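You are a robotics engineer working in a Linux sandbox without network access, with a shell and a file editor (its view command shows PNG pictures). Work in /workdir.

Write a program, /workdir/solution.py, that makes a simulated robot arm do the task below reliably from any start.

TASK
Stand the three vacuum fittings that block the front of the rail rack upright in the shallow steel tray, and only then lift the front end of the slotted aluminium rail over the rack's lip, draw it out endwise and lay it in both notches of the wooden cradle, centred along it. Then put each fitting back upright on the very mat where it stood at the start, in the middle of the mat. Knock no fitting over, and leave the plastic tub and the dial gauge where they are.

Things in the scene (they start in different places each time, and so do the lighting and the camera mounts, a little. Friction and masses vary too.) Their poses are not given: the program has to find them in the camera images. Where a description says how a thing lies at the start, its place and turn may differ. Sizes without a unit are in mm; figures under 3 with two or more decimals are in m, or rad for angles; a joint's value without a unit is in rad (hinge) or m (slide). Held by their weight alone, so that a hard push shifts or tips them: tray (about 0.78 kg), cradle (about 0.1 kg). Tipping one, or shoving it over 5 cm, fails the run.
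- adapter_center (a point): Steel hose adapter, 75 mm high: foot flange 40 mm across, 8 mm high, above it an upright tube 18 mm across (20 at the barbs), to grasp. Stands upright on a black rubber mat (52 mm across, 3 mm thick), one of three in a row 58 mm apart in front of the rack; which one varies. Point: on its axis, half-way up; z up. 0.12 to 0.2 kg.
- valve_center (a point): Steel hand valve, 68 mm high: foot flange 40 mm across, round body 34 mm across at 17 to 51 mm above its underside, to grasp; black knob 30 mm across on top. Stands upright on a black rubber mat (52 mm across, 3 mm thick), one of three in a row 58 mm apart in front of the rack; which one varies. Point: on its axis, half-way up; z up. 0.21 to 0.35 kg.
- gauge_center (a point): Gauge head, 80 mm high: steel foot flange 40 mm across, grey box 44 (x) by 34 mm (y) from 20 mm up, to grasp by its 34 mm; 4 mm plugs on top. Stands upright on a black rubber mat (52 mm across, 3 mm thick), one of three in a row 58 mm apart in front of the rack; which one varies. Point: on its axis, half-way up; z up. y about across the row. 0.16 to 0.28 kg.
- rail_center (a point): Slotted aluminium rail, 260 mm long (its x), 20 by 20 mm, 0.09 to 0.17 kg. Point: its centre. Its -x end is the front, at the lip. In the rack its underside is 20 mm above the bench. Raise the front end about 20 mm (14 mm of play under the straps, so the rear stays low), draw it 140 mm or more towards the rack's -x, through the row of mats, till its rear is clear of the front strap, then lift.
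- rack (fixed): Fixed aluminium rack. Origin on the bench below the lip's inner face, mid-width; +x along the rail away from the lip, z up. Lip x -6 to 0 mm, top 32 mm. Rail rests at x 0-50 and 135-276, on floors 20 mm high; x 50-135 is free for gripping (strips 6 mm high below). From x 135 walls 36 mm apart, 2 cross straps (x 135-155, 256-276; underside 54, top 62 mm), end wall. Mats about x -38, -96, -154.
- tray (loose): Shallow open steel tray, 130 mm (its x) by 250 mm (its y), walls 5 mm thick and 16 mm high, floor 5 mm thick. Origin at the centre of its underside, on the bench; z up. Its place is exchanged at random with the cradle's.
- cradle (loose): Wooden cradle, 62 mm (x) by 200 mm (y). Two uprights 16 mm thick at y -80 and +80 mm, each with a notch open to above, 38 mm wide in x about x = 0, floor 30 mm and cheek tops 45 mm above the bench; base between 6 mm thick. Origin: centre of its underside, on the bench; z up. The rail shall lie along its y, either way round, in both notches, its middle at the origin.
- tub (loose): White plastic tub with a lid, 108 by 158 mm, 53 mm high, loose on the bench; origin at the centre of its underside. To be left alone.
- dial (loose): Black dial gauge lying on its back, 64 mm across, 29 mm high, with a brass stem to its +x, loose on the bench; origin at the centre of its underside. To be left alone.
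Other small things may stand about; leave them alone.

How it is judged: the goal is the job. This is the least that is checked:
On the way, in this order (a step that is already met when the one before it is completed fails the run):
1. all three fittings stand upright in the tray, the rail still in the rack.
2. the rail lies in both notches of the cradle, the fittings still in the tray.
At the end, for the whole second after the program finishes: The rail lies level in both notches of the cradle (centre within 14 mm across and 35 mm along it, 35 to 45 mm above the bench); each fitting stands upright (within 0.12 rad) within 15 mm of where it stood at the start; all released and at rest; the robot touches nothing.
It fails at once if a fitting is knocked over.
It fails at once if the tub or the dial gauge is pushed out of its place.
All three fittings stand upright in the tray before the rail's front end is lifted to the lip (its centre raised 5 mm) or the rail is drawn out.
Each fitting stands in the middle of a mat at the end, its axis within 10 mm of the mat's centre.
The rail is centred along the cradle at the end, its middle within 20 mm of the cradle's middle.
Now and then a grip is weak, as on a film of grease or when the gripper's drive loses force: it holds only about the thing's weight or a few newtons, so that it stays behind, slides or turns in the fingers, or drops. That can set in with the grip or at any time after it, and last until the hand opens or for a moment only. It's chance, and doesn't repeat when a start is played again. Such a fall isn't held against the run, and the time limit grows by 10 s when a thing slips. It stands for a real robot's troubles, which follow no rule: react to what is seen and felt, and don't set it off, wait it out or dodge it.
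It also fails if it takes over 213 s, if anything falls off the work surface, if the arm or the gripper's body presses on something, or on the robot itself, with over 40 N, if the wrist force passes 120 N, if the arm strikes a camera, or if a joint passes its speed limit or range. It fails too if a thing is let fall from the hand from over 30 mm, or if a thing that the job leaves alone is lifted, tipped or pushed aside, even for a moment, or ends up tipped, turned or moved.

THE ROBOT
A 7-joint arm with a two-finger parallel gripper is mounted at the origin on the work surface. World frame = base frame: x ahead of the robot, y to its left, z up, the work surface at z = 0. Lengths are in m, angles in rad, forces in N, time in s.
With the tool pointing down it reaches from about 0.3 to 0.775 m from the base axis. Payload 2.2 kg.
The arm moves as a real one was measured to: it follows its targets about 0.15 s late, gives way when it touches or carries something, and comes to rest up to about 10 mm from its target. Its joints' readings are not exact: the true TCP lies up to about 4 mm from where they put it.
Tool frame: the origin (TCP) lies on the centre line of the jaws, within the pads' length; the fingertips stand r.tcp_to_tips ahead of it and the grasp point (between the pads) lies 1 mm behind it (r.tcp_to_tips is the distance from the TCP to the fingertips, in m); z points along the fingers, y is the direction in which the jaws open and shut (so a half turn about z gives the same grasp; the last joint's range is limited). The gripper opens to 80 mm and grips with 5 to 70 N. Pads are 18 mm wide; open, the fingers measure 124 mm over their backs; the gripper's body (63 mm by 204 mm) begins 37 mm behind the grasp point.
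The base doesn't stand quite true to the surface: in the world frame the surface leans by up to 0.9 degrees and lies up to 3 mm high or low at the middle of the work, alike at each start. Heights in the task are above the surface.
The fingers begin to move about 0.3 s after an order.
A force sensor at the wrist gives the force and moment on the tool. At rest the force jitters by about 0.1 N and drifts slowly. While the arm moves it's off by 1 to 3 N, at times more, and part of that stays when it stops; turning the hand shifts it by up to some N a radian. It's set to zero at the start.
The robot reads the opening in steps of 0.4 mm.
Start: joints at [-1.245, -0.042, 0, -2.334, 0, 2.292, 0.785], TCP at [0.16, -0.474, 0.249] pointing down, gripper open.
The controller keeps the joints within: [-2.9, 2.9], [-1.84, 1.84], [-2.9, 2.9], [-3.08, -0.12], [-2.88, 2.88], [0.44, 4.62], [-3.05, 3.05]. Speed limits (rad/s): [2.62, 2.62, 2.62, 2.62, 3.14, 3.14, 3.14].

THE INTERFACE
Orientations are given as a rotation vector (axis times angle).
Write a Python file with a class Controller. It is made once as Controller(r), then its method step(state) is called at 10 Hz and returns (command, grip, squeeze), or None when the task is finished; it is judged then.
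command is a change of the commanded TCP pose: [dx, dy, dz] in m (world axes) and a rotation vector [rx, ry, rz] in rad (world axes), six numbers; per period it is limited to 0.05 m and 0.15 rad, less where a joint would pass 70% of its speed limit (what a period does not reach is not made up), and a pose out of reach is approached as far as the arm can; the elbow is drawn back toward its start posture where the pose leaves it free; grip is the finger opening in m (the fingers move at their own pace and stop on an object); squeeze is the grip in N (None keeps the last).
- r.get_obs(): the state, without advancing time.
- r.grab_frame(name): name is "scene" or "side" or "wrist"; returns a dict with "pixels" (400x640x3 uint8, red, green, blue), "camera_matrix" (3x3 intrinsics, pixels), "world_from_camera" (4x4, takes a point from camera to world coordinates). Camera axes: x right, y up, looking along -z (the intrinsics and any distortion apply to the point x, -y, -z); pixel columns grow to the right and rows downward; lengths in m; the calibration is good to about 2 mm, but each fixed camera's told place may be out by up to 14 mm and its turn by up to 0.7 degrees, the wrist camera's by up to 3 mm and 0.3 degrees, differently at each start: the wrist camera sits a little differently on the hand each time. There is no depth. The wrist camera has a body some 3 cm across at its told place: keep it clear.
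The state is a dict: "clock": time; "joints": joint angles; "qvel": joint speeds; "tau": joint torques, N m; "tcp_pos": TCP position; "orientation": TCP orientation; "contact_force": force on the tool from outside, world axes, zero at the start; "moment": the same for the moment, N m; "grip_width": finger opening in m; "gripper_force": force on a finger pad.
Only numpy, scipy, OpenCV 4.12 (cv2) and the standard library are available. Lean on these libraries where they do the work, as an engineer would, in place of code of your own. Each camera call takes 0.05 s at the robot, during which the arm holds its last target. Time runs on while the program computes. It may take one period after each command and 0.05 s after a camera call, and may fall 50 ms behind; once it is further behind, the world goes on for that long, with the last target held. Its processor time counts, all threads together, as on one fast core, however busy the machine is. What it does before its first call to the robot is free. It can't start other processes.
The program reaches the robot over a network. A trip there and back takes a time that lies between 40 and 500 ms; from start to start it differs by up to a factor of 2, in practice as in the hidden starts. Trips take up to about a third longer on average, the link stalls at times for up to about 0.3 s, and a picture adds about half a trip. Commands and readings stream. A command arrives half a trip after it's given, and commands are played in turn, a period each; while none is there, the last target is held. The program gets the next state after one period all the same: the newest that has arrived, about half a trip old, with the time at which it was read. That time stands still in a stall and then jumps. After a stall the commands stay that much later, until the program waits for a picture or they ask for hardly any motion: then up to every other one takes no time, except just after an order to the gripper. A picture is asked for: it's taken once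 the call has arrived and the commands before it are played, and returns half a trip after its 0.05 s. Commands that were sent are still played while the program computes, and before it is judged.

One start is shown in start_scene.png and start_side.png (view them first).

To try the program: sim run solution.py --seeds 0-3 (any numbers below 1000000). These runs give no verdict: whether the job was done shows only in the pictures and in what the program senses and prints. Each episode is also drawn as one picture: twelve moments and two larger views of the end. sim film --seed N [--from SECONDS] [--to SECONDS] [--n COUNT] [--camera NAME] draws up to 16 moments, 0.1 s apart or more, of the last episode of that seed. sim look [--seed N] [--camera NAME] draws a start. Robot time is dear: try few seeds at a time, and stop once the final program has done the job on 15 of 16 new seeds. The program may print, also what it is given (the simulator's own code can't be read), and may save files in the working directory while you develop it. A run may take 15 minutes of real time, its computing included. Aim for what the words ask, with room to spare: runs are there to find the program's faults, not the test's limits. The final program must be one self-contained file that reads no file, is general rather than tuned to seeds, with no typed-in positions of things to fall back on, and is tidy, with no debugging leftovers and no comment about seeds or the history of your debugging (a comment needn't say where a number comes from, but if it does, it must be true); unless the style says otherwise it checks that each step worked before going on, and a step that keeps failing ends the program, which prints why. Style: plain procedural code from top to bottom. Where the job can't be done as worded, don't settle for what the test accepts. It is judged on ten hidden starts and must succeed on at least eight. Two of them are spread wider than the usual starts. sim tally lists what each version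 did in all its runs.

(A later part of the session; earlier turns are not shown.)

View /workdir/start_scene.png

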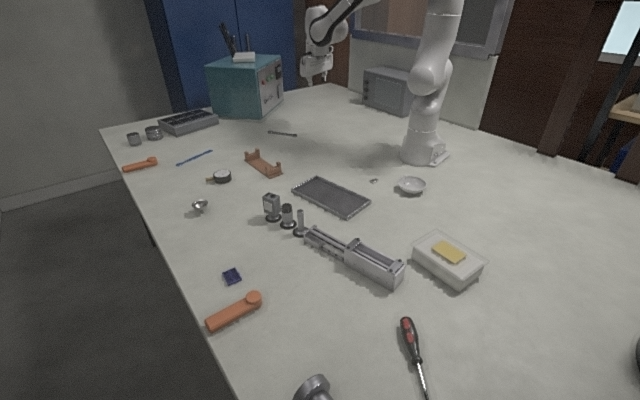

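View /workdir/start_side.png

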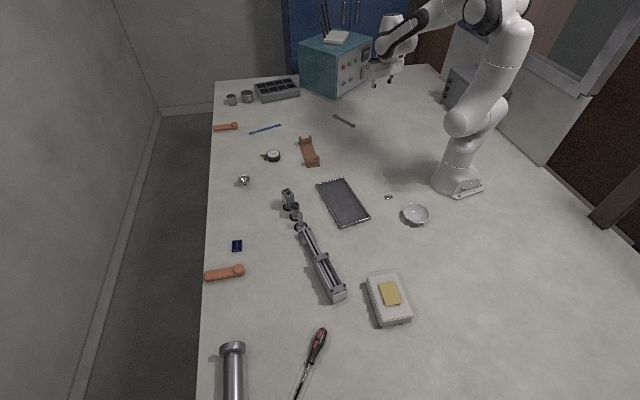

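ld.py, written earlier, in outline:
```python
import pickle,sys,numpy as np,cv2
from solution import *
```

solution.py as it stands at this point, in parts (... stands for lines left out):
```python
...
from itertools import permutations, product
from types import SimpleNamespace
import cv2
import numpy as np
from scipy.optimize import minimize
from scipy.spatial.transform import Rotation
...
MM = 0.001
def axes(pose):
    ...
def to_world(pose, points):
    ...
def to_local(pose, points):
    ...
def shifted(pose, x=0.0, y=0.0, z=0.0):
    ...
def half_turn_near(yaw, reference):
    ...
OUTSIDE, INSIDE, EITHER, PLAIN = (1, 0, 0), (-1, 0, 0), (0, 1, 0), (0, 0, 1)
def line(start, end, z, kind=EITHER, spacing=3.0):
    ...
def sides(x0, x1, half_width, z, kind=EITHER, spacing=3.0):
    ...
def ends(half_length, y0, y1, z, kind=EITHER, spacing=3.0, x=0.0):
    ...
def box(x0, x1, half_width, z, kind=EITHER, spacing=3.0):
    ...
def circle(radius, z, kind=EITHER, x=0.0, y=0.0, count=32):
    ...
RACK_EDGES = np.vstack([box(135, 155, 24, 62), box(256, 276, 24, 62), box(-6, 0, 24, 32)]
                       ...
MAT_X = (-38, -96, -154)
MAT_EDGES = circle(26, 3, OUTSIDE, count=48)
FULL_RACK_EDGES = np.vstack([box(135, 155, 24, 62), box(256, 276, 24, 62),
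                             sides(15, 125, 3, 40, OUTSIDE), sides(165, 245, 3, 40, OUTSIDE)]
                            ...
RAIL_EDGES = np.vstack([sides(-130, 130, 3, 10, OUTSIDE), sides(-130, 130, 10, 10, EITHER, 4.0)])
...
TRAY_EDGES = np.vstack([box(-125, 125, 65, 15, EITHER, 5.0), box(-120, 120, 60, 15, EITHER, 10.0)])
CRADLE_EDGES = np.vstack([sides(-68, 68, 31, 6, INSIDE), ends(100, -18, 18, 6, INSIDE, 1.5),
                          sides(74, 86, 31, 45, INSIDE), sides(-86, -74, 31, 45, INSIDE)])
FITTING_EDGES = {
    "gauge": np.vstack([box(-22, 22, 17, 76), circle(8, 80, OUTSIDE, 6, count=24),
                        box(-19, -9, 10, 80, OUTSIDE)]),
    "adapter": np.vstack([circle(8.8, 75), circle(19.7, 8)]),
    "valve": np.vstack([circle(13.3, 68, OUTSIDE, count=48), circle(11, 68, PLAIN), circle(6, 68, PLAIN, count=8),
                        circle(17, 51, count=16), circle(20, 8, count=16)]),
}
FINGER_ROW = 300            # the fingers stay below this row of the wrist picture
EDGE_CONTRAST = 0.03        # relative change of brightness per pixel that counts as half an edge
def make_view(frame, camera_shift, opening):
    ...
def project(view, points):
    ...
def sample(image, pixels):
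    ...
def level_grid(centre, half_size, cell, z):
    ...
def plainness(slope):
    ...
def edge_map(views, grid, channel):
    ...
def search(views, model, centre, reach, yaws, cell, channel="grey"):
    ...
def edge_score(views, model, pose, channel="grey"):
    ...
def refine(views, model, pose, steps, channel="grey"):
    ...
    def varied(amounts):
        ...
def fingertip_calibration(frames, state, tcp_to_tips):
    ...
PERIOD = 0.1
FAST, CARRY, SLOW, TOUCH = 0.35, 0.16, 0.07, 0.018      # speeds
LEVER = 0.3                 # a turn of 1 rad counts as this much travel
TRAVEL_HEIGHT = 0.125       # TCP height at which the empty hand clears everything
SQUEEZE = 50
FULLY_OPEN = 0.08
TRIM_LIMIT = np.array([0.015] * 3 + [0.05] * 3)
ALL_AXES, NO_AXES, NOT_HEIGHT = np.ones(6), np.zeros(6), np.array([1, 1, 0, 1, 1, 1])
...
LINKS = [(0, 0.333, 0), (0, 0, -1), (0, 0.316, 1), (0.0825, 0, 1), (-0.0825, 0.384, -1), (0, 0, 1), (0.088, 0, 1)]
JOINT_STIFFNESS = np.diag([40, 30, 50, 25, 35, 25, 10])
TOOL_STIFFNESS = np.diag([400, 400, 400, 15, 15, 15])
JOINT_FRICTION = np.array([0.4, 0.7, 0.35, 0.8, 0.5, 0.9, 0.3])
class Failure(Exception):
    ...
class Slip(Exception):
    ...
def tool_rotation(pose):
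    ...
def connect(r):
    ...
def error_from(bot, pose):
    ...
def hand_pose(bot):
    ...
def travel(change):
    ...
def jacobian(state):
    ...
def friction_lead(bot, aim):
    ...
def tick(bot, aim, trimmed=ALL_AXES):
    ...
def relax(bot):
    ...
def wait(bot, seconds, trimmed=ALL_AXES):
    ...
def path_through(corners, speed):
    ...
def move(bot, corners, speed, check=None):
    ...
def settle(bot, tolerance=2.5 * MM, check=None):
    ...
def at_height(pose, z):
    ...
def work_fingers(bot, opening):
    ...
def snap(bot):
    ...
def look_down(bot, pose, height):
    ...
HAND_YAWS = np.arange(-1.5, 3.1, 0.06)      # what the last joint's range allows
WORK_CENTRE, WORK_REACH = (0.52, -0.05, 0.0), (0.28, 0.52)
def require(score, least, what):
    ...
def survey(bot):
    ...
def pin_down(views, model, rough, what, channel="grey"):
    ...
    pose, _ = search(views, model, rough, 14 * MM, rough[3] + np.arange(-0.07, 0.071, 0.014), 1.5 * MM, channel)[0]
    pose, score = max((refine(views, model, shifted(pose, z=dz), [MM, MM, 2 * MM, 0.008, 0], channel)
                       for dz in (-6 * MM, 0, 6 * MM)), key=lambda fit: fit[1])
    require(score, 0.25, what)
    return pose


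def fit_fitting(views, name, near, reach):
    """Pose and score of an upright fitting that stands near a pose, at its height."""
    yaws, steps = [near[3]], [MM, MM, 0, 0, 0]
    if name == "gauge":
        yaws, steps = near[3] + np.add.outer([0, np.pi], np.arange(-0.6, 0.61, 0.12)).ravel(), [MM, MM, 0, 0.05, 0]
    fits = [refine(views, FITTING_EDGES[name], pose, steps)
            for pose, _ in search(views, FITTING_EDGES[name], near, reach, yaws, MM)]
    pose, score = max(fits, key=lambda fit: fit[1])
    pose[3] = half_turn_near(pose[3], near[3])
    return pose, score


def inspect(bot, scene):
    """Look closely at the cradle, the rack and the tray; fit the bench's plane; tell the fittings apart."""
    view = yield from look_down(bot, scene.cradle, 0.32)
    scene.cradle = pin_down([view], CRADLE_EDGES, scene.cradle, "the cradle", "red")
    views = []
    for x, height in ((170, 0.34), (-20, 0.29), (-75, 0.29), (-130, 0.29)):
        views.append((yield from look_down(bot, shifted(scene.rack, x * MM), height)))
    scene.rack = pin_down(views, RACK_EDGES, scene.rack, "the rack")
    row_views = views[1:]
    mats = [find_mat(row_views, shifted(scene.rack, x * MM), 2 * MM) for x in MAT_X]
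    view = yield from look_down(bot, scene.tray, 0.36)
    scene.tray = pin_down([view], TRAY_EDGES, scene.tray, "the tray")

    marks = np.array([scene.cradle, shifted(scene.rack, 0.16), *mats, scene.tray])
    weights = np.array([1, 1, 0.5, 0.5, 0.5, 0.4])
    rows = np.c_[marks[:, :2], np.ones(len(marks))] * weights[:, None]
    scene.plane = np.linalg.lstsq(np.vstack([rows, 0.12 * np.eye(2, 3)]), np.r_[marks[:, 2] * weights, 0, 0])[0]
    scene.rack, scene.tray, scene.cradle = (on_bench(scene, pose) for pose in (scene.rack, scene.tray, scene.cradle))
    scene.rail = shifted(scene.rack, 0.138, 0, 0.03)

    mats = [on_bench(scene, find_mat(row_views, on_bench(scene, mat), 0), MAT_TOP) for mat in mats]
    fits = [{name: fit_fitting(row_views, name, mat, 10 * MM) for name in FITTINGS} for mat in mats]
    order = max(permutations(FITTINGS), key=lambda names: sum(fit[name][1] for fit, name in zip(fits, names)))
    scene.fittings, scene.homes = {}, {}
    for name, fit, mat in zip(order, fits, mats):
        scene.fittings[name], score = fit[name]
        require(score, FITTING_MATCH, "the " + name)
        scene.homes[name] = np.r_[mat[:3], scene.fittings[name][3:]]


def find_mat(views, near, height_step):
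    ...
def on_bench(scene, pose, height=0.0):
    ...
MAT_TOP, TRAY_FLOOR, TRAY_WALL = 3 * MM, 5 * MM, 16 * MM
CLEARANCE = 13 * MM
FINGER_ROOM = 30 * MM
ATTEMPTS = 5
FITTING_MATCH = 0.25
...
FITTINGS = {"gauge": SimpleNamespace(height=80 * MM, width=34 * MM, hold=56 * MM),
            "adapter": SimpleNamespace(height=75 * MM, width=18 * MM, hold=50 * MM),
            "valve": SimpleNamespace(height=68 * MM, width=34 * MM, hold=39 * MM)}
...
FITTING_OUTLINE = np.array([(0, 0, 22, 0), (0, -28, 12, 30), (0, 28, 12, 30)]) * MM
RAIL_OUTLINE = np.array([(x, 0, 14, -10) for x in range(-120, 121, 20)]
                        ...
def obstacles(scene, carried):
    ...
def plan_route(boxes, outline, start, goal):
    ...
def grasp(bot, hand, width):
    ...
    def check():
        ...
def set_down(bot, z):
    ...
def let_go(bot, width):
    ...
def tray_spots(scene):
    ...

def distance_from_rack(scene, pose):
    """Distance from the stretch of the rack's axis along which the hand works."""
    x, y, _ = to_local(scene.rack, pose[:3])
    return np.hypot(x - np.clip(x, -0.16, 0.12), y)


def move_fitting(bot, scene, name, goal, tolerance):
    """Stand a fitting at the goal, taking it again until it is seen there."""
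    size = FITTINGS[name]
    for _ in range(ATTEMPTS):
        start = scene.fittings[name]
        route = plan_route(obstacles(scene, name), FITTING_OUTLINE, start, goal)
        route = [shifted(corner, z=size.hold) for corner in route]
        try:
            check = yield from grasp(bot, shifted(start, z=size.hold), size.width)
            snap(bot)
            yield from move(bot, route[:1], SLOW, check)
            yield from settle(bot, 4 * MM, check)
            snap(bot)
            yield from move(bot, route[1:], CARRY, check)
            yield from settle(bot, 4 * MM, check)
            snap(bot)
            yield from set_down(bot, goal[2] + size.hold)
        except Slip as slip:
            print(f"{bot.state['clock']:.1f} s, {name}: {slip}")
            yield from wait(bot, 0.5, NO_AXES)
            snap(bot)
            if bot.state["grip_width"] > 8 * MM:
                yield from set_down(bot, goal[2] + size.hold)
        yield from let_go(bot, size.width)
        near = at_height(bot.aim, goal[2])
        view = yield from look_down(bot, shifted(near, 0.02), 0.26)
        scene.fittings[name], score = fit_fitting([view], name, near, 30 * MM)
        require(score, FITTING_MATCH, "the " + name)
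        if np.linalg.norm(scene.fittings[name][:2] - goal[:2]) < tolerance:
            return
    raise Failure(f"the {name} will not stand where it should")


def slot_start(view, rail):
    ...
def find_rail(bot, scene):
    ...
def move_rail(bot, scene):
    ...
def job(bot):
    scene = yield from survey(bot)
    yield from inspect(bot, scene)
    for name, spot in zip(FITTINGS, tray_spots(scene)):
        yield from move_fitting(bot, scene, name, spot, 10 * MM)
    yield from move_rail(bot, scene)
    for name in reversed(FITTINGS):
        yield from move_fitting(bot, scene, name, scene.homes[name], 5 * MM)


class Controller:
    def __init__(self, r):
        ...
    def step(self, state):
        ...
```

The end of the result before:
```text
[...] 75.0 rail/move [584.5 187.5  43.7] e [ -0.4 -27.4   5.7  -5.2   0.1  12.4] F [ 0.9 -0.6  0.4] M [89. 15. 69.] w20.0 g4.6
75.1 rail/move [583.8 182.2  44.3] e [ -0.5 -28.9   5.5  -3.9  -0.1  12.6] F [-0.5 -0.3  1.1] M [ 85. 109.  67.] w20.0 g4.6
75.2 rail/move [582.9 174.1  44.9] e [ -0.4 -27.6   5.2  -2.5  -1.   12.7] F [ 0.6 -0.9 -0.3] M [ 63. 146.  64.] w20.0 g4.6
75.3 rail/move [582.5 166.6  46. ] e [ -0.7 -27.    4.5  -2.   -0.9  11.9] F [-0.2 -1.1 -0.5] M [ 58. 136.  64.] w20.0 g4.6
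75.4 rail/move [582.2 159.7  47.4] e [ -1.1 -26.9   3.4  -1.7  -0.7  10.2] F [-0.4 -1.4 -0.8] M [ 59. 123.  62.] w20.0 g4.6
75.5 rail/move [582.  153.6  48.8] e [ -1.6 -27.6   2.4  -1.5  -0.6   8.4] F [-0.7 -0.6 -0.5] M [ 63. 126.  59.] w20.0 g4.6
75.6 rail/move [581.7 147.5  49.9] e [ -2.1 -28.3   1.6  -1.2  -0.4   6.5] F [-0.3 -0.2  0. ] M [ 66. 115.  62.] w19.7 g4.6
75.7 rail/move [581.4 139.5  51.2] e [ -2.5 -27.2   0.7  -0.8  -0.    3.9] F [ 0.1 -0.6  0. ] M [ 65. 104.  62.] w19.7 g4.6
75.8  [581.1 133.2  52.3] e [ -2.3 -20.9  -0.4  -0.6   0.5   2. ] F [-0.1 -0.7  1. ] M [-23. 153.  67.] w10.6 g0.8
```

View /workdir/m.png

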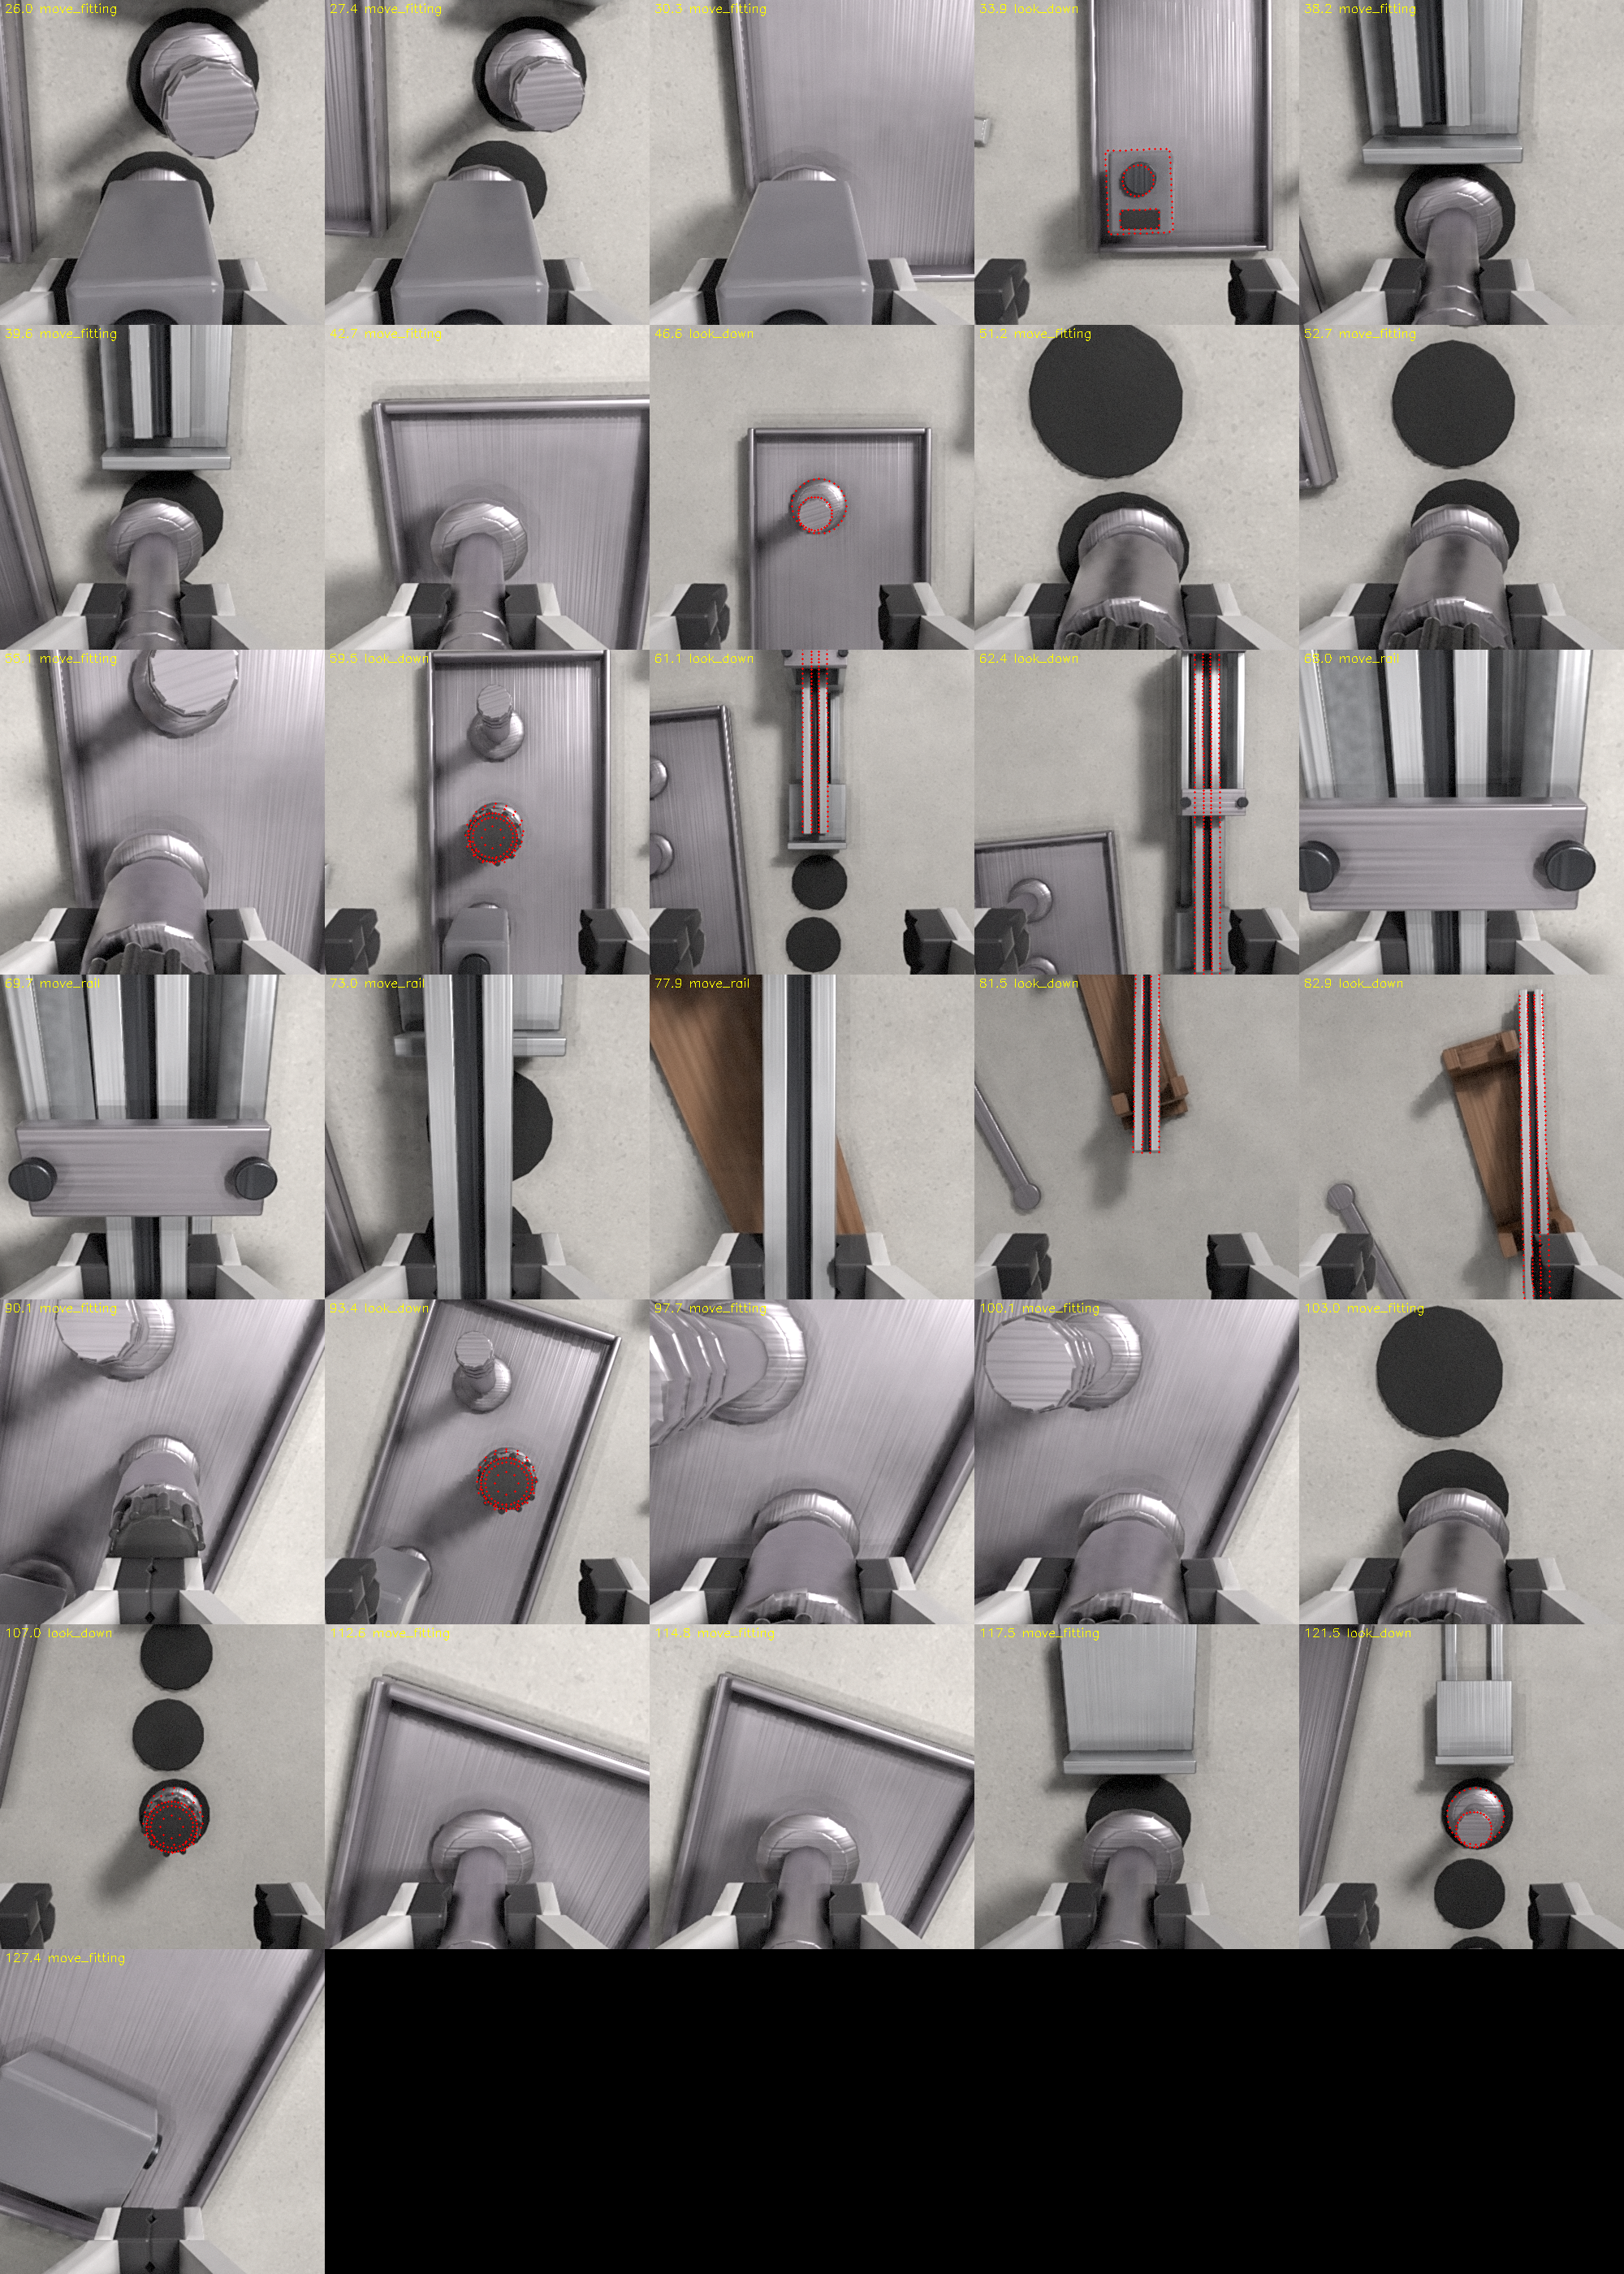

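```bash
cd /workdir; python3 ld.py 22133 log 69.5 77.3 | cut -c1-175; cat > g.py <<'E'
from ld import *
for i in sys.argv[1:]:
    L=load(i)[0]
    print(i,[(round(st['clock'],1),round(st['gripper_force'],1)) for st,a,t,n in L if .5<st['gripper_force']<.9*SQUEEZE and 'fingers' not in n][:60])
E
python3 g.py 86977; python3 ld.py 86977 ph 68 83;  python3 ld.py 86977 pics 68 86
```

View /workdir/m.png

```text
69.6 rail/settle/wait [548.  206.2  43.6] e [ -0.5  -1.    1.7 -14.6  -1.5   0.2] F [-0.8 -0.4 -0.7] M [75. 76. -2.] w19.7 g30.6
69.7 rail/move [548.1 205.7  43.6] e [ -0.5  -2.2   1.8 -12.6  -1.2   0.7] F [-1.  -0.7 -0.7] M [66. 76.  6.] w19.7 g30.6
70.0 rail/move [548.3 204.8  43.6] e [ -0.3  -6.4   2.1 -10.4  -0.8   1.5] F [-0.5 -0.2 -0.7] M [62. 78.  8.] w19.7 g30.6
70.1 rail/move [548.3 204.7  43.6] e [  0.2 -13.3   2.5 -10.4  -0.7   1.5] F [-0.6 -0.4 -0.5] M [65. 74. 10.] w19.7 g30.6
70.2 rail/move [548.3 204.3  43.5] e [  0.8 -19.7   3.  -10.   -0.9   2. ] F [ 0.2  0.4 -0.1] M [133.  46.  13.] w19.7 g30.6
70.3 rail/move [547.5 201.6  42.3] e [  2.2 -23.8   4.6  -7.7  -2.4   5.1] F [ 0.2  0.1 -0.6] M [120.  87.  13.] w19.7 g30.6
70.4 rail/move [547.3 195.7  41. ] e [  2.9 -24.8   6.3  -5.2  -2.8   9.9] F [-0.7  0.3 -0.7] M [116.  92.   3.] w19.7 g30.6
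70.5 rail/move [548.  189.8  41.1] e [  2.8 -25.7   6.6  -3.6  -2.5  12. ] F [-0.4 -0.8 -0.6] M [68. 72.  1.] w19.7 g30.6
70.6 rail/move [549.1 180.9  42.3] e [  2.3 -23.7   5.8  -2.   -2.3  13.7] F [ 0.5  0.3 -1.2] M [36. 63.  2.] w19.7 g30.6
70.7 rail/move [549.8 173.9  43.7] e [  2.1 -23.5   4.8  -1.1  -2.   13.6] F [-0.8 -0.1 -0.6] M [42. 61.  6.] w19.7 g30.6
70.8 rail/move [550.4 166.8  45.4] e [  2.1 -23.2   3.5  -0.2  -1.4  12. ] F [-0.6 -0.3 -0.6] M [58. 70.  6.] w19.7 g30.6
71.0 rail/move [551.  160.2  46.8] e [  2.1 -23.5   2.4   0.4  -0.9   9.8] F [ 0.1  0.  -1. ] M [58. 72.  6.] w19.7 g30.6
71.0 rail/move [551.4 154.6  47.9] e [  2.2 -24.7   1.7   0.8  -0.5   7.8] F [-0.1 -0.6 -1.4] M [56. 71.  5.] w19.7 g30.6
71.1 rail/move [552.  147.1  49.1] e [  2.1 -24.    0.9   1.   -0.1   5.2] F [-0.6  0.1 -0.1] M [51. 80.  6.] w19.7 g30.6
71.2 rail/move [552.5 140.2  50. ] e [  2.2 -24.    0.5   0.9   0.1   3. ] F [-0.7 -0.1 -1.1] M [51. 71.  9.] w19.7 g30.6
71.3 rail/move [552.9 133.4  50.6] e [  2.3 -24.    0.3   0.8   0.2   1. ] F [-0.8 -0.5 -1.6] M [52. 77.  5.] w19.7 g30.6
71.5 rail/move [553.5 126.   51.1] e [  2.3 -23.4   0.2   0.6   0.3  -0.9] F [ 0.1 -0.8 -0.5] M [50. 83. 11.] w19.7 g30.6
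71.5 rail/move [554.  119.7  51.3] e [  2.4 -24.    0.3   0.5   0.3  -2.1] F [-0.8 -0.4 -0.8] M [52. 70. 11.] w19.7 g30.6
71.6 rail/move [554.5 112.9  51.5] e [  2.4 -24.1   0.5   0.5   0.3  -3. ] F [-0.2 -0.  -1. ] M [49. 68.  3.] w19.7 g30.6
71.7 rail/move [555.1 106.1  51.7] e [  2.4 -24.1   0.7   0.5   0.2  -3.6] F [-0.4 -0.5 -0.5] M [50. 79.  7.] w19.7 g30.6
71.8 rail/move [555.4 102.7  51.8] e [  2.7 -27.5   1.    0.6   0.1  -3.7] F [-0.4  0.1 -2. ] M [49. 76.  9.] w19.7 g30.6
71.8 rail/move [555.4 102.7  51.8] e [  3.2 -34.3   1.4   0.6   0.1  -3.7] F [-0.4  0.1 -2. ] M [49. 76.  9.] w19.7 g30.6
72.0 rail/move [556.8  86.8  52.3] e [  2.4 -25.3   1.3   0.8  -0.3  -3.4] F [-1.  -1.1 -1.6] M [-26.  66.   8.] w19.7 g30.6
72.1 rail/move [557.   84.5  52.5] e [  2.7 -29.8   1.5   0.7  -0.2  -3.6] F [-0.6 -1.1 -1.1] M [ 6. 68.  1.] w19.7 g30.6
72.2 rail/move [556.9  83.4  52.6] e [  3.4 -35.6   1.8   0.7  -0.5  -5. ] F [-1.1  0.4 -1.3] M [145.  92.   5.] w19.7 g30.6
72.3 rail/move [557.4  78.6  52.7] e [  3.4 -35.9   2.    1.4  -0.9  -4.7] F [-1.4  0.1 -1.8] M [112.  85.   6.] w19.7 g30.6
72.4 rail/move [558.3  70.1  53. ] e [  2.6 -29.1   1.8   2.1  -0.9  -3.3] F [-0.9 -0.5 -0.9] M [52. 64. -1.] w19.7 g30.6
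72.5 rail/settle [559.4  61.1  53.7] e [  1.5 -20.2   1.1   2.2  -0.9  -2.2] F [0.2 0.5 0.7] M [134.  82.   3.] w19.7 g30.6
72.6 rail/settle [560.2  56.1  54.6] e [  0.7 -15.2   0.3   1.9  -0.1  -2. ] F [ 0.   0.9 -0.2] M [148.  80.   5.] w19.7 g30.6
72.7 rail/settle [560.7  50.5  55.4] e [ 0.1 -9.5 -0.5  1.7  0.3 -1.9] F [-0.7  0.8  0.4] M [166.  83.   5.] w19.7 g30.6
72.8 rail/settle/wait [561.2  43.   55.7] e [-0.3 -2.  -0.9  1.7 -0.2 -1.3] F [-1.6 -0.3 -0.7] M [111.  76.  -0.] w19.7 g30.6
73.0 rail/settle/wait [561.5  38.5  55.7] e [-0.7  2.5 -0.9  1.7 -0.6 -0.7] F [-1.  -0.9 -0.3] M [68. 75. -3.] w19.7 g30.6
73.0 rail/move [561.6  37.6  55.8] e [-0.7  3.4 -0.3  6.  -0.3 -0.7] F [-0.3 -0.5 -0.3] M [78. 60.  8.] w19.7 g30.6
73.6 rail/move [561.2  37.6  55.5] e [-0.4  3.4  2.  18.7 -0.  -0.7] F [-0.6 -0.3 -0.1] M [98. 40. -7.] w19.7 g30.6
73.7 rail/move [561.2  37.6  55.5] e [-0.3  3.3  4.7 35.7  1.4 -0.7] F [-0.3 -0.5 -0.3] M [103.  39.  -1.] w19.7 g30.6
73.8 rail/move [561.3  37.7  55.7] e [-0.4  3.2  7.2 52.5  3.1 -0.9] F [-0.9 -0.5 -0.9] M [34. 90.  6.] w19.7 g30.6
73.9 rail/move [561.7  38.2  56.6] e [-0.8  2.6  8.3 64.2  5.6 -2.7] F [-1.  -0.9 -1.4] M [55. 87. 13.] w19.7 g30.6
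74.0 rail/move [562.6  38.8  58.4] e [-1.7  2.   7.1 63.7  8.8 -6. ] F [-0.8  0.1 -1.4] M [66. 97.  5.] w19.7 g30.6
74.1 rail/move [563.6  38.9  60.9] e [-4.1 -1.9  4.7 51.6 11.5 -6.7] F [-0.8 -0.  -1.3] M [34. 83.  5.] w19.7 g30.6
74.1 rail/move [564.1  38.7  62.7] e [ -8.7 -12.8   2.9  40.4  11.6  -6.1] F [-0.6  0.2 -0.9] M [ 8. 80.  3.] w19.7 g30.6
74.3 rail/move [564.3  38.5  65. ] e [-14.3 -27.5   0.5  24.9  10.   -5. ] F [ 0.1 -0.6 -1.1] M [-27.  72.   3.] w19.7 g30.6
74.4 rail/move [563.2  38.2  65.3] e [-18.6 -42.1   0.3  17.3   7.8  -4.9] F [ 0.3  0.8 -0.3] M [58. -4. -2.] w19.7 g30.6
74.5 rail/move [558.5  33.8  63.1] e [-19.3 -52.6   2.4  15.8   1.6  -5. ] F [-0.8  0.8  0.2] M [138.  58.  -0.] w19.7 g30.6
74.6 rail/move [553.8  24.4  61.3] e [-20.  -58.1   4.3  14.4  -2.   -3.1] F [-0.7  0.3 -2.1] M [153.  46.  -1.] w19.7 g30.6
74.7 rail/move [548.2   9.   60.3] e [-19.9 -57.6   5.3  12.5  -4.5   0.3] F [ 1.3 -0.2 -1.4] M [55. 42. -1.] w19.7 g30.6
74.8 rail/move [542.4  -7.9  60.2] e [-19.5 -55.6   5.4  10.3  -6.1   3.5] F [ 0.2 -1.3 -1.9] M [ 2. 46.  3.] w19.7 g30.6
74.8 rail/move [538.1 -19.6  60.7] e [-20.7 -58.8   4.8   8.1  -6.5   5.4] F [-1.7 -0.3 -1.1] M [-14.  60.   5.] w19.7 g30.6
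75.0 rail/move [531.  -38.3  62.2] e [-19.  -55.    3.3   4.   -6.3   6.4] F [ 0.  -0.6 -1.5] M [-38.  57.   4.] w19.7 g30.6
75.1 rail/move [526.4 -50.   63.2] e [-19.8 -58.2   2.4   1.5  -5.9   6.8] F [-0.5 -0.7 -0.9] M [-64.  62.  -0.] w19.7 g30.6
75.2 rail/move [519.9 -67.3  64.4] e [-18.7 -55.8   1.2  -1.6  -4.9   6.8] F [-1.  -0.6 -0.9] M [-79.  52.   4.] w19.7 g50.0
75.3 rail/move [515.4 -81.   65.5] e [-19.7 -57.    0.   -3.6  -1.5   9.6] F [ 1.7  1.1 -2. ] M [ 271. -624. -386.] w19.7 g50.1
75.3 rail/move [513.1 -91.8  67.2] e [-22.8 -61.   -1.6  -4.8   4.2  13.5] F [ 2.   0.6 -0.1] M [ 162. -502. -284.] w19.7 g50.0
75.5 rail/move [ 507.6 -108.4   68.5] e [-22.7 -59.4  -2.9  -6.6   6.5  15.2] F [ 2.   1.  -0.5] M [  83. -428. -254.] w19.7 g50.0
75.6 rail/move [ 501.3 -124.1   68.3] e [-21.8 -58.6  -2.8  -7.6   5.8  14.6] F [ 2.3 -1.1 -1.1] M [  30. -429. -321.] w19.7 g50.1
75.7 rail/move [ 495.6 -138.9   68. ] e [-21.5 -58.6  -2.4  -7.8   5.2  14.6] F [ 1.8 -1.2 -1.2] M [  -5. -402. -288.] w19.7 g50.0
75.8 rail/move [ 489.4 -155.2   67.6] e [-20.8 -57.3  -2.   -7.2   3.8  12.7] F [ 0.6  0.2 -1.2] M [ -45. -369. -270.] w19.7 g50.0
75.8 rail/move [ 485.1 -166.4   67.3] e [-22.  -61.   -1.7  -6.4   2.9  11.1] F [ 0.3  0.2 -2.4] M [ -59. -332. -237.] w19.7 g50.0
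76.0 rail/move [ 478.6 -183.6   67.2] e [-20.9 -58.7  -1.6  -4.6   2.4   8. ] F [ 1.  -1.5 -1. ] M [ -65. -323. -223.] w19.7 g50.0
76.1 rail/move [ 472.3 -199.3   67.2] e [-20.  -57.9  -1.6  -2.8   2.3   5.4] F [ 1.8  0.7 -0.4] M [ -68. -293. -212.] w19.7 g50.0
76.2 rail/move [ 466.6 -212.4   67.3] e [-19.7 -59.6  -1.7  -1.3   2.1   3.5] F [ 1.7 -0.6 -0.5] M [ -70. -254. -198.] w19.7 g50.0
76.2 rail/move [ 461.1 -224.3   67.4] e [-19.7 -62.6  -1.8   0.1   2.1  -0.8] F [ 1.  -0.8 -0.7] M [-71.  89.   3.] w19.7 g50.0
76.4 rail/move [ 454.8 -240.3   68.3] e [-18.8 -61.6  -2.8   3.1   4.4  -5.1] F [-0.6 -0.2 -1.6] M [-78.  89.   9.] w19.7 g50.0
76.5 rail/move [ 449.6 -256.4   69.7] e [-18.9 -60.3  -4.1   5.3   5.9  -7.1] F [-1.2 -0.  -3.4] M [-87.  63.   6.] w19.7 g50.0
76.6 rail/move [ 444.8 -271.3   69.9] e [-19.6 -60.3  -4.4   5.6   4.5  -7.9] F [-0.6  0.6 -0.9] M [-86.  68.  -2.] w19.7 g50.0
76.7 rail/move [ 440.4 -285.1   69.4] e [-20.6 -61.4  -3.8   5.3   2.3  -7.8] F [-0.8  0.6 -1.3] M [-77.  74.  12.] w19.7 g50.0
76.8 rail/move [ 435.2 -301.4   68.3] e [-20.9 -60.   -2.7   4.4  -0.7  -7.1] F [-0.  -0.4 -0.4] M [-89.  56.   2.] w19.7 g50.0
76.9 rail/move [ 430.7 -315.3   67.3] e [-21.8 -61.1  -1.7   3.5  -3.1  -6. ] F [-1.  -1.2 -0.2] M [-81.  52.  11.] w19.7 g50.0
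77.0 rail/move [ 425.4 -331.1   66.2] e [-21.9 -60.1  -0.7   2.2  -5.6  -4.5] F [ 0.7 -0.4 -1.6] M [-76. -33. -26.] w19.7 g50.0
77.1 rail/move [ 420.3 -346.4   65.4] e [-22.2 -59.7   0.2   1.3  -7.1  -3.2] F [ 0.8  0.8 -0.8] M [-62.  13.  10.] w19.7 g50.0
77.2 rail/move [ 415.1 -361.1   65. ] e [-21.1 -56.2   0.6   0.7  -8.   -2.1] F [-1.2 -0.7 -2.5] M [-82.   6.   5.] w19.7 g50.0
77.3 rail/move [ 409.9 -374.8   64.7] e [-17.3 -46.2   0.8   0.5  -8.4  -1.2] F [ 0.8 -1.2 -1.7] M [-90.  13.  -4.] w19.7 g50.0
86977 [(70.8, 6.0), (70.9, 6.0), (71.0, 6.0), (71.1, 6.0)]
68.9 rail/grasp/settle [694.3 159.4  34.7] e [-3.  -0.2 -2.1  3.8  6.2 -1. ] F [ 1.7  0.8 -0.1] M [-8.  9. 27.] w49.9 g0.0
69.1 rail/grasp/settle/wait [693.5 159.2  32.8] e [-2.2 -0.1 -0.3  4.4  3.6 -1.1] F [2.4 0.8 0. ] M [-3. -5. 26.] w49.9 g0.0
70.1 rail/grasp/work_fingers [692.7 158.   31.4] e [0.5 1.1 0.8 1.7 1.4 0.9] F [2.1 1.2 0.1] M [ 8. 27. 30.] w19.7 g50.0
71.6 rail/move [691.3 161.6  39.3] e [  0.   -2.    5.4 -40.1   0.7  -2.4] F [ 2.3  1.5 -0.9] M [ 4.  3. 25.] w19.7 g50.0
71.9 rail/settle [691.4 161.2  43. ] e [ -0.1  -1.7   1.7 -21.9  -2.3   1.2] F [ 1.3  1.2 -0.7] M [40. -5. 37.] w19.7 g50.0
72.1 rail/settle/wait [691.5 160.2  43.3] e [ -0.2  -0.6   1.4 -15.5  -2.4   2.3] F [ 2.   0.8 -1.1] M [46. -9. 33.] w19.7 g50.0
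74.8 rail/move [683.5  21.8  52.8] e [ -0.9 -26.7   1.5   1.6   1.   -1.9] F [ 1.5  0.9 -0.4] M [69. -1. 32.] w19.7 g50.0
75.3 rail/settle [682.5   0.5  54. ] e [ 0.1 -5.4  0.3  2.  -0.1 -2.4] F [ 1.8  1.2 -1.6] M [127.  -3.  42.] w19.7 g50.0
75.5 rail/settle/wait [682.2  -9.   54.6] e [ 0.3  4.1 -0.3  2.1 -0.3 -0.8] F [ 1.5  0.5 -0.9] M [  8. -17.  31.] w19.7 g50.0
78.3 rail/move [580.4 151.6  74.9] e [ -3.3  40.8  -3.6 -16.3   2.5  37.9] F [ 1.2  2.2 -0.2] M [-89.   6.  22.] w19.7 g50.0
79.5 rail/settle [580.  192.1  69.1] e [-2.9  0.2  2.3  3.6 -3.2  4.5] F [ 2.   1.1 -1.4] M [-42. -17.  30.] w19.7 g50.0
79.7 rail/settle/wait [579.9 192.1  69. ] e [-2.9  0.3  2.4  4.8 -2.9  4.1] F [ 2.2  0.8 -1. ] M [-42. -14.  33.] w19.7 g50.0
81.3 rail/set_down [575.7 190.5  42.2] e [ 1.4  1.9 -6.8  3.8  2.7  1. ] F [2.  0.8 0.4] M [-117.   20.   14.] w19.7 g50.0
82.1 rail/let_go/work_fingers [576.6 189.1  41.9] e [-0.7  1.5  0.2  0.7  6.   0.7] F [ 2.2  1.2 -0.2] M [-8.  9. 33.] w40.4 g0.0
```

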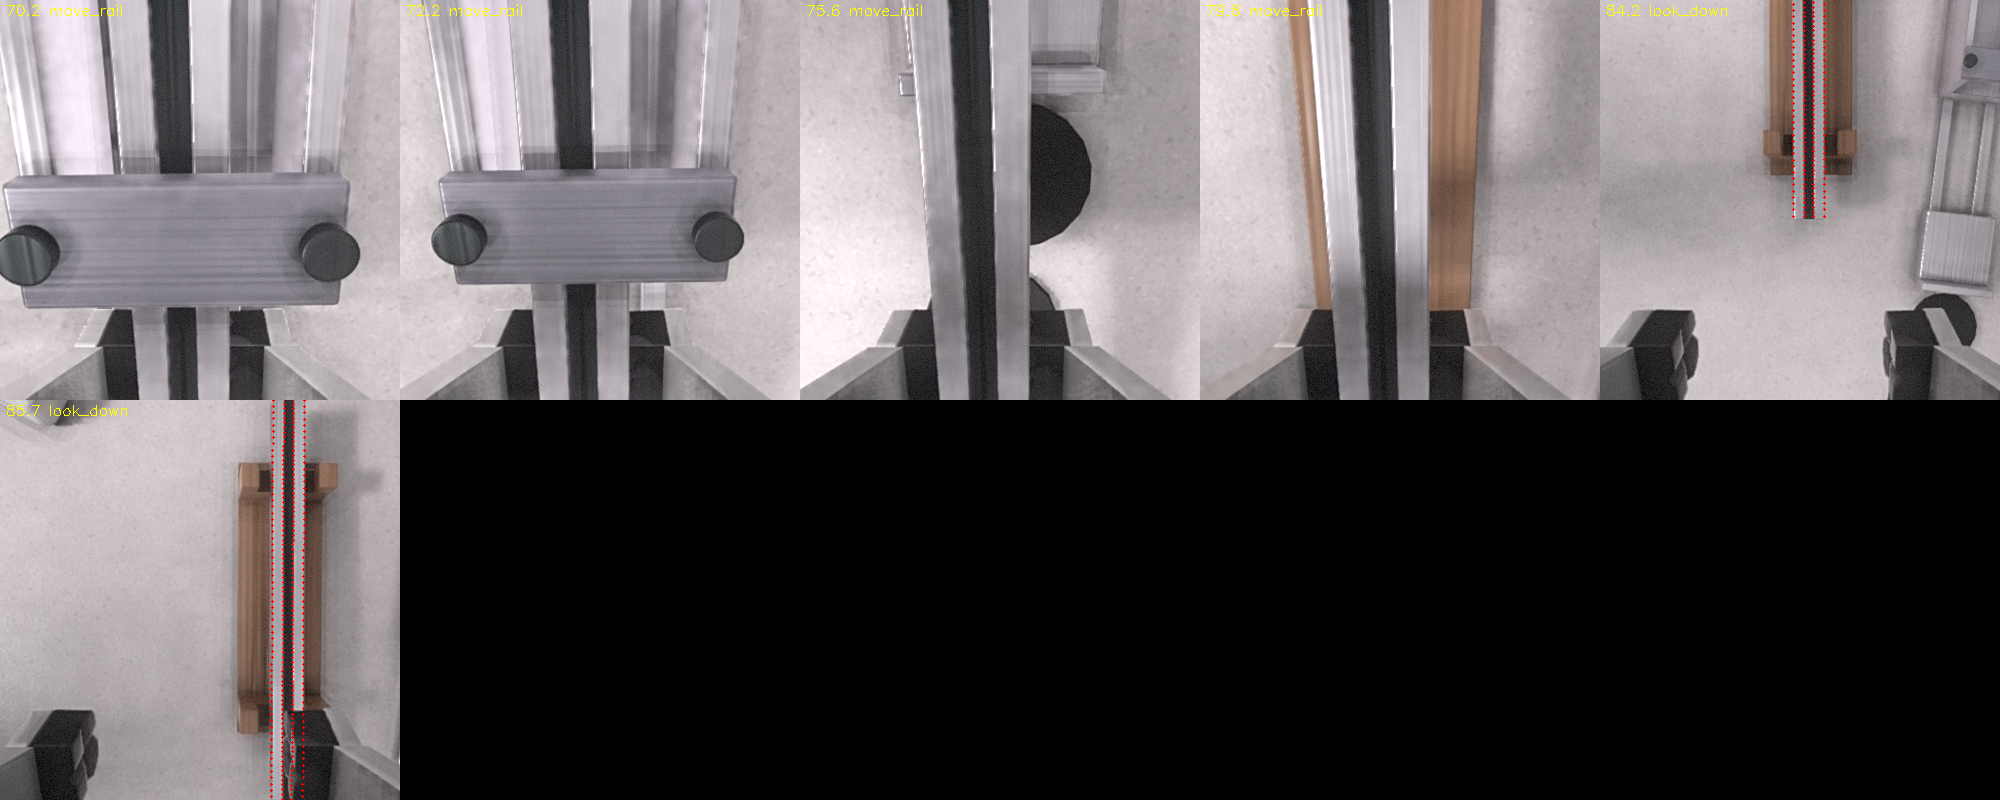

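```bash
cd /workdir; cat > t7.py <<'E'
from ld import *
from scipy.optimize import least_squares
R=Rotation;np.set_printoptions(precision=3)
rows=[]
for k,i in enumerate(sys.argv[1:]):
    L=load(i)[0];t=np.array([l[0]['clock'] for l in L])
    for i in range(10,len(L)):
        st=L[i][0];sl=np.array([L[j][2][3] for j in range(i-7,i-2)])
        if t[i]<22 or t[i]-t[i-8]>.9 or t[i]-t[i-8]<.7 or st['contact_force'][2]>1 or st['tcp_pos'][2]>.125 or np.ptp(sl,axis=0).max()>.4 or abs(sl).max()<.5:continue
        v=(L[i-3][2][1]-L[i-5][2][1])/.2
        if np.linalg.norm(L[i-6][1][:3]-L[i-7][1][:3])>.008 or np.linalg.norm(v)>.08 or np.linalg.norm(v)<.012: continue
        _,p,r,s=L[i-4][2];e=np.r_[p-st['tcp_pos'],(R.from_rotvec(r)*R.from_rotvec(st['orientation']).inv()).as_rotvec()]
        rows.append((jacobian(st),s,e,np.r_[v,0,0,0],st['gripper_force']>3,k))
J,S,E,V,H,K=map(np.array,zip(*rows));print(len(J))
w=np.array([1,1,1,.15,.15,.15])*1e3
def res(x):
    Km=JOINT_STIFFNESS+J.transpose(0,2,1)@np.diag([x[7]*100]*3+[x[8]*10]*3)@J
    tq=x[:7]*S+x[9]*H[:,None]*J[:,2,:]+x[10:17]
    return ((J@np.linalg.solve(Km,tq[...,None]))[...,0]+V*x[17:][K][:,None]-E)*w
x0=np.r_[JOINT_FRICTION,TOOL_STIFFNESS[0,0]/100,1.5,0,np.zeros(7),np.zeros(K.max()+1)]
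for free in([],[*range(7),9],[*range(10)],[*range(17)]):
    fr=free+list(range(17,len(x0)))
    def f(y): x=x0.copy();x[fr]=y;return np.r_[res(x).ravel(),2*(x-x0)[:17]]
    y=least_squares(f,x0[fr],loss='soft_l1').x;x=x0.copy();x[fr]=y;print(x,np.abs(res(x)).mean(0))
E
python3 t7.py 86977 87074 63380 10031
cat > t8.py <<'E'
from ld import *
arc=circle(19.7,8,count=64);FOOT={'adapter':arc[arc[:,3]>.3],'valve':arc[arc[:,3]>.5],'gauge':line((22,-15),(22,15),20,EITHER,1.5)}
HR=np.vstack([sides(40,75,3,0,OUTSIDE),sides(40,75,10,0)])
for i in sys.argv[1:]:
    L,F,T,S,sh=load(i);st,f,_=F[0];hp=hand_pose(SimpleNamespace(state=st));M=np.eye(4);M[:3,:3]=axes(hp);M[:3,3]=hp[:3];mount=np.linalg.inv(M)@f['world_from_camera']
    out=[];last=None
    for st,f,n in F:
        if n!=last: out.append('|')
        last=n
        v=make_view({**f,'world_from_camera':mount},sh,0)
        if n=='move_rail':
            c,y,z=max((edge_score([v],HR,np.array([0,y*MM,z*MM,0,0])),y,z) for y in np.arange(-2,2.1,.4) for z in range(-16,18,2))
            p,c=refine([v],HR,np.array([0,y*MM,z*MM,0,0]),[0,.0003,MM,0,0]);out.append(f'R{p[2]*1e3:.1f}({c:.2f})')
        if n=='move_fitting':
            nm=next(s[0] for nn,t,s,*_ in T if nn=='fit_fitting' and t>st['clock'])
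            c,x=max((edge_score([v],FOOT[nm],np.array([x*MM,y*MM,-FITTINGS[nm].hold,0,0])),x) for x in np.arange(-6,6.1,.5) for y in(-.7,0,.7));out.append(f'{nm[0]}{x:.1f}({c:.2f})')
    print(i,' '.join(out).replace('| |','|'))
E
python3 t8.py 44008 27110 17279 22133 86977 87074 63380 10031
python3 - <<'E'
from ld import *
for i in(10031,63380):
    L,F,T,S,sh=load(i);sc=SimpleNamespace(**next(x for x in S if x and 'fittings' in x))
    print({k:np.r_[to_local(sc.rack,v[:3]),v[3]-sc.rack[3]]*1e3 for k,v in sc.fittings.items()},to_local(sc.rack,sc.cradle[:3])*1e3,[to_local(sc.rack,s[:3])*1e3 for s in tray_spots(sc)])
E
```

```text
353
[ 0.4    0.7    0.35   0.8    0.5    0.9    0.3    4.     1.5    0.     0.     0.     0.     0.     0.     0.     0.    -0.027 -0.004 -0.078 -0.068] [3.026 1.493 2.301 1.647 0.972 1.28 ]
[ 0.181  1.024  0.575  1.228  0.654  1.289  0.296  4.     1.5    1.94   0.     0.     0.     0.     0.     0.     0.    -0.037 -0.033 -0.094 -0.08 ] [1.885 1.348 1.123 1.687 0.55  1.24 ]
[-0.036  0.703  0.027  0.887  0.484  0.755  0.123  2.241 -0.518  0.727  0.     0.     0.     0.     0.     0.     0.    -0.006 -0.002 -0.06  -0.042] [1.337 1.228 1.084 1.61  0.505 0.876]
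[-0.069  0.724 -0.087  0.814  0.712  0.745  0.193  2.254 -0.375  0.034  0.049 -0.448  0.302  0.396 -0.797  0.02   0.223  0.012  0.026 -0.04  -0.027] [1.081 0.942 1.147 0.776 0.407 0.821]
44008 | | g-3.5(0.47) g-3.5(0.39) g-3.5(0.27) | a0.0(0.76) a1.5(0.71) a0.0(0.47) | v0.0(0.79) v2.0(0.71) v-0.5(0.47) | R7.4(0.72) R7.9(0.68) R7.2(0.78) R8.9(0.80) | v2.5(0.59) v0.0(0.47) v2.5(0.79) | v0.0(0.66) v1.5(0.73) v1.5(0.78) | a0.5(0.60) a-1.5(0.53) a0.5(0.74) | g6.0(0.27) g0.5(0.24) g0.5(0.44) |
27110 | | g-1.0(0.36) g-1.5(0.39) g-1.5(0.41) | a1.5(0.70) a3.0(0.69) a0.5(0.44) | v3.0(0.75) v4.5(0.70) v2.0(0.45) | R6.6(0.56) R4.6(0.57) R5.4(0.66) R3.6(0.68) | v-5.5(0.23) v0.0(0.50) v2.5(0.79) | a0.5(0.61) a0.0(0.51) a2.5(0.76) | g-2.0(0.41) g-2.0(0.42) g-2.0(0.45) |
17279 | | g5.5(0.80) g2.5(0.35) g-2.5(0.36) | a1.5(0.72) a3.0(0.72) a2.5(0.41) | v3.5(0.71) v5.0(0.73) v3.0(0.47) | R8.1(0.58) R7.9(0.63) R9.3(0.69) R9.7(0.77) | v-0.5(0.53) v-0.5(0.46) v2.0(0.78) | a1.5(0.45) a3.5(0.47) a3.5(0.76) | g0.0(0.41) g0.0(0.37) g6.0(0.35) |
22133 | | g-1.0(0.55) g-1.0(0.56) g-1.0(0.44) | a0.5(0.58) a2.0(0.54) a-0.5(0.36) | v2.0(0.73) v4.0(0.73) v2.0(0.45) | R10.2(0.60) R13.6(0.63) R2.4(0.76) R-11.2(0.71) | v2.0(0.40) | v-1.5(0.56) v-1.5(0.54) v0.5(0.77) | a-4.5(0.55) a-4.0(0.48) a-2.0(0.67) | g-2.5(0.09) | g-5.0(0.35) | g2.5(0.42) |
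86977 | | g2.5(0.30) g3.5(0.33) g-2.5(0.51) | a1.0(0.50) a3.0(0.49) a2.0(0.43) | v1.5(0.72) v2.5(0.71) v0.5(0.44) | R12.1(0.59) R12.9(0.50) R8.1(0.66) R10.6(0.74) | v2.5(0.60) v3.0(0.39) v4.0(0.74) | a2.0(0.62) a1.5(0.45) a3.5(0.71) | a-0.5(0.71) a1.0(0.62) a1.0(0.72) | g-0.5(0.46) g-0.5(0.47) g4.5(0.26) |
87074 | | g-2.0(0.48) g-2.5(0.42) g-2.0(0.27) | a2.0(0.48) a3.5(0.42) a-2.5(0.43) | v2.0(0.76) v3.5(0.77) v1.0(0.50) | R9.3(0.59) R0.2(0.73)
63380 | | g-1.0(0.46) g-1.5(0.35) g-1.5(0.49) | a2.0(0.58) a3.0(0.56) a1.5(0.44) | v2.0(0.79) v3.5(0.72) v1.5(0.51) | R7.9(0.66) R8.4(0.53) R7.7(0.76) R7.6(0.76) | v0.0(0.57) v-0.5(0.45) v2.0(0.81) | a-1.5(0.52) a-2.0(0.41) a0.5(0.79) | g-2.0(0.57) g-2.0(0.56) g4.5(0.35) |
10031 | | g-2.5(0.52) g-2.5(0.51) g-2.5(0.46) | a1.0(0.59) a3.0(0.55) a-0.5(0.45) | v1.5(0.74) v3.0(0.77) v0.5(0.47) | R9.3(0.61) R7.2(0.57) R7.4(0.75) R7.9(0.75) | v-0.5(0.63) v-1.0(0.48) v1.5(0.80) | a-2.0(0.47) a-1.5(0.52) a-0.5(0.71) | g-4.5(0.57) g-4.5(0.55) g-4.0(0.47) |
{'valve': array([-39.3,   7. ,   3.1,   0. ]), 'gauge': array([ -93.5,    5. ,    3. , -164.9]), 'adapter': array([-156.8,   -6. ,    3. ,    0. ])} [-399.9   24.4    0.2] [array([223.5, 298.9,   7.2]), array([151.7, 293.1,   7.1]), array([ 80. , 287.3,   7.1])]
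{'adapter': array([-34.6,   4.6,   3. ,   0. ]), 'valve': array([-98.6,   4.9,   3. ,   0. ]), 'gauge': array([-157.3,    5.6,    3. ,  108.2])} [-310.9   55.8   -0.2] [array([272.7, 155.8,   4.6]), array([202.4, 140. ,   4.6]), array([126.1, 151.5,   4.7])]
```

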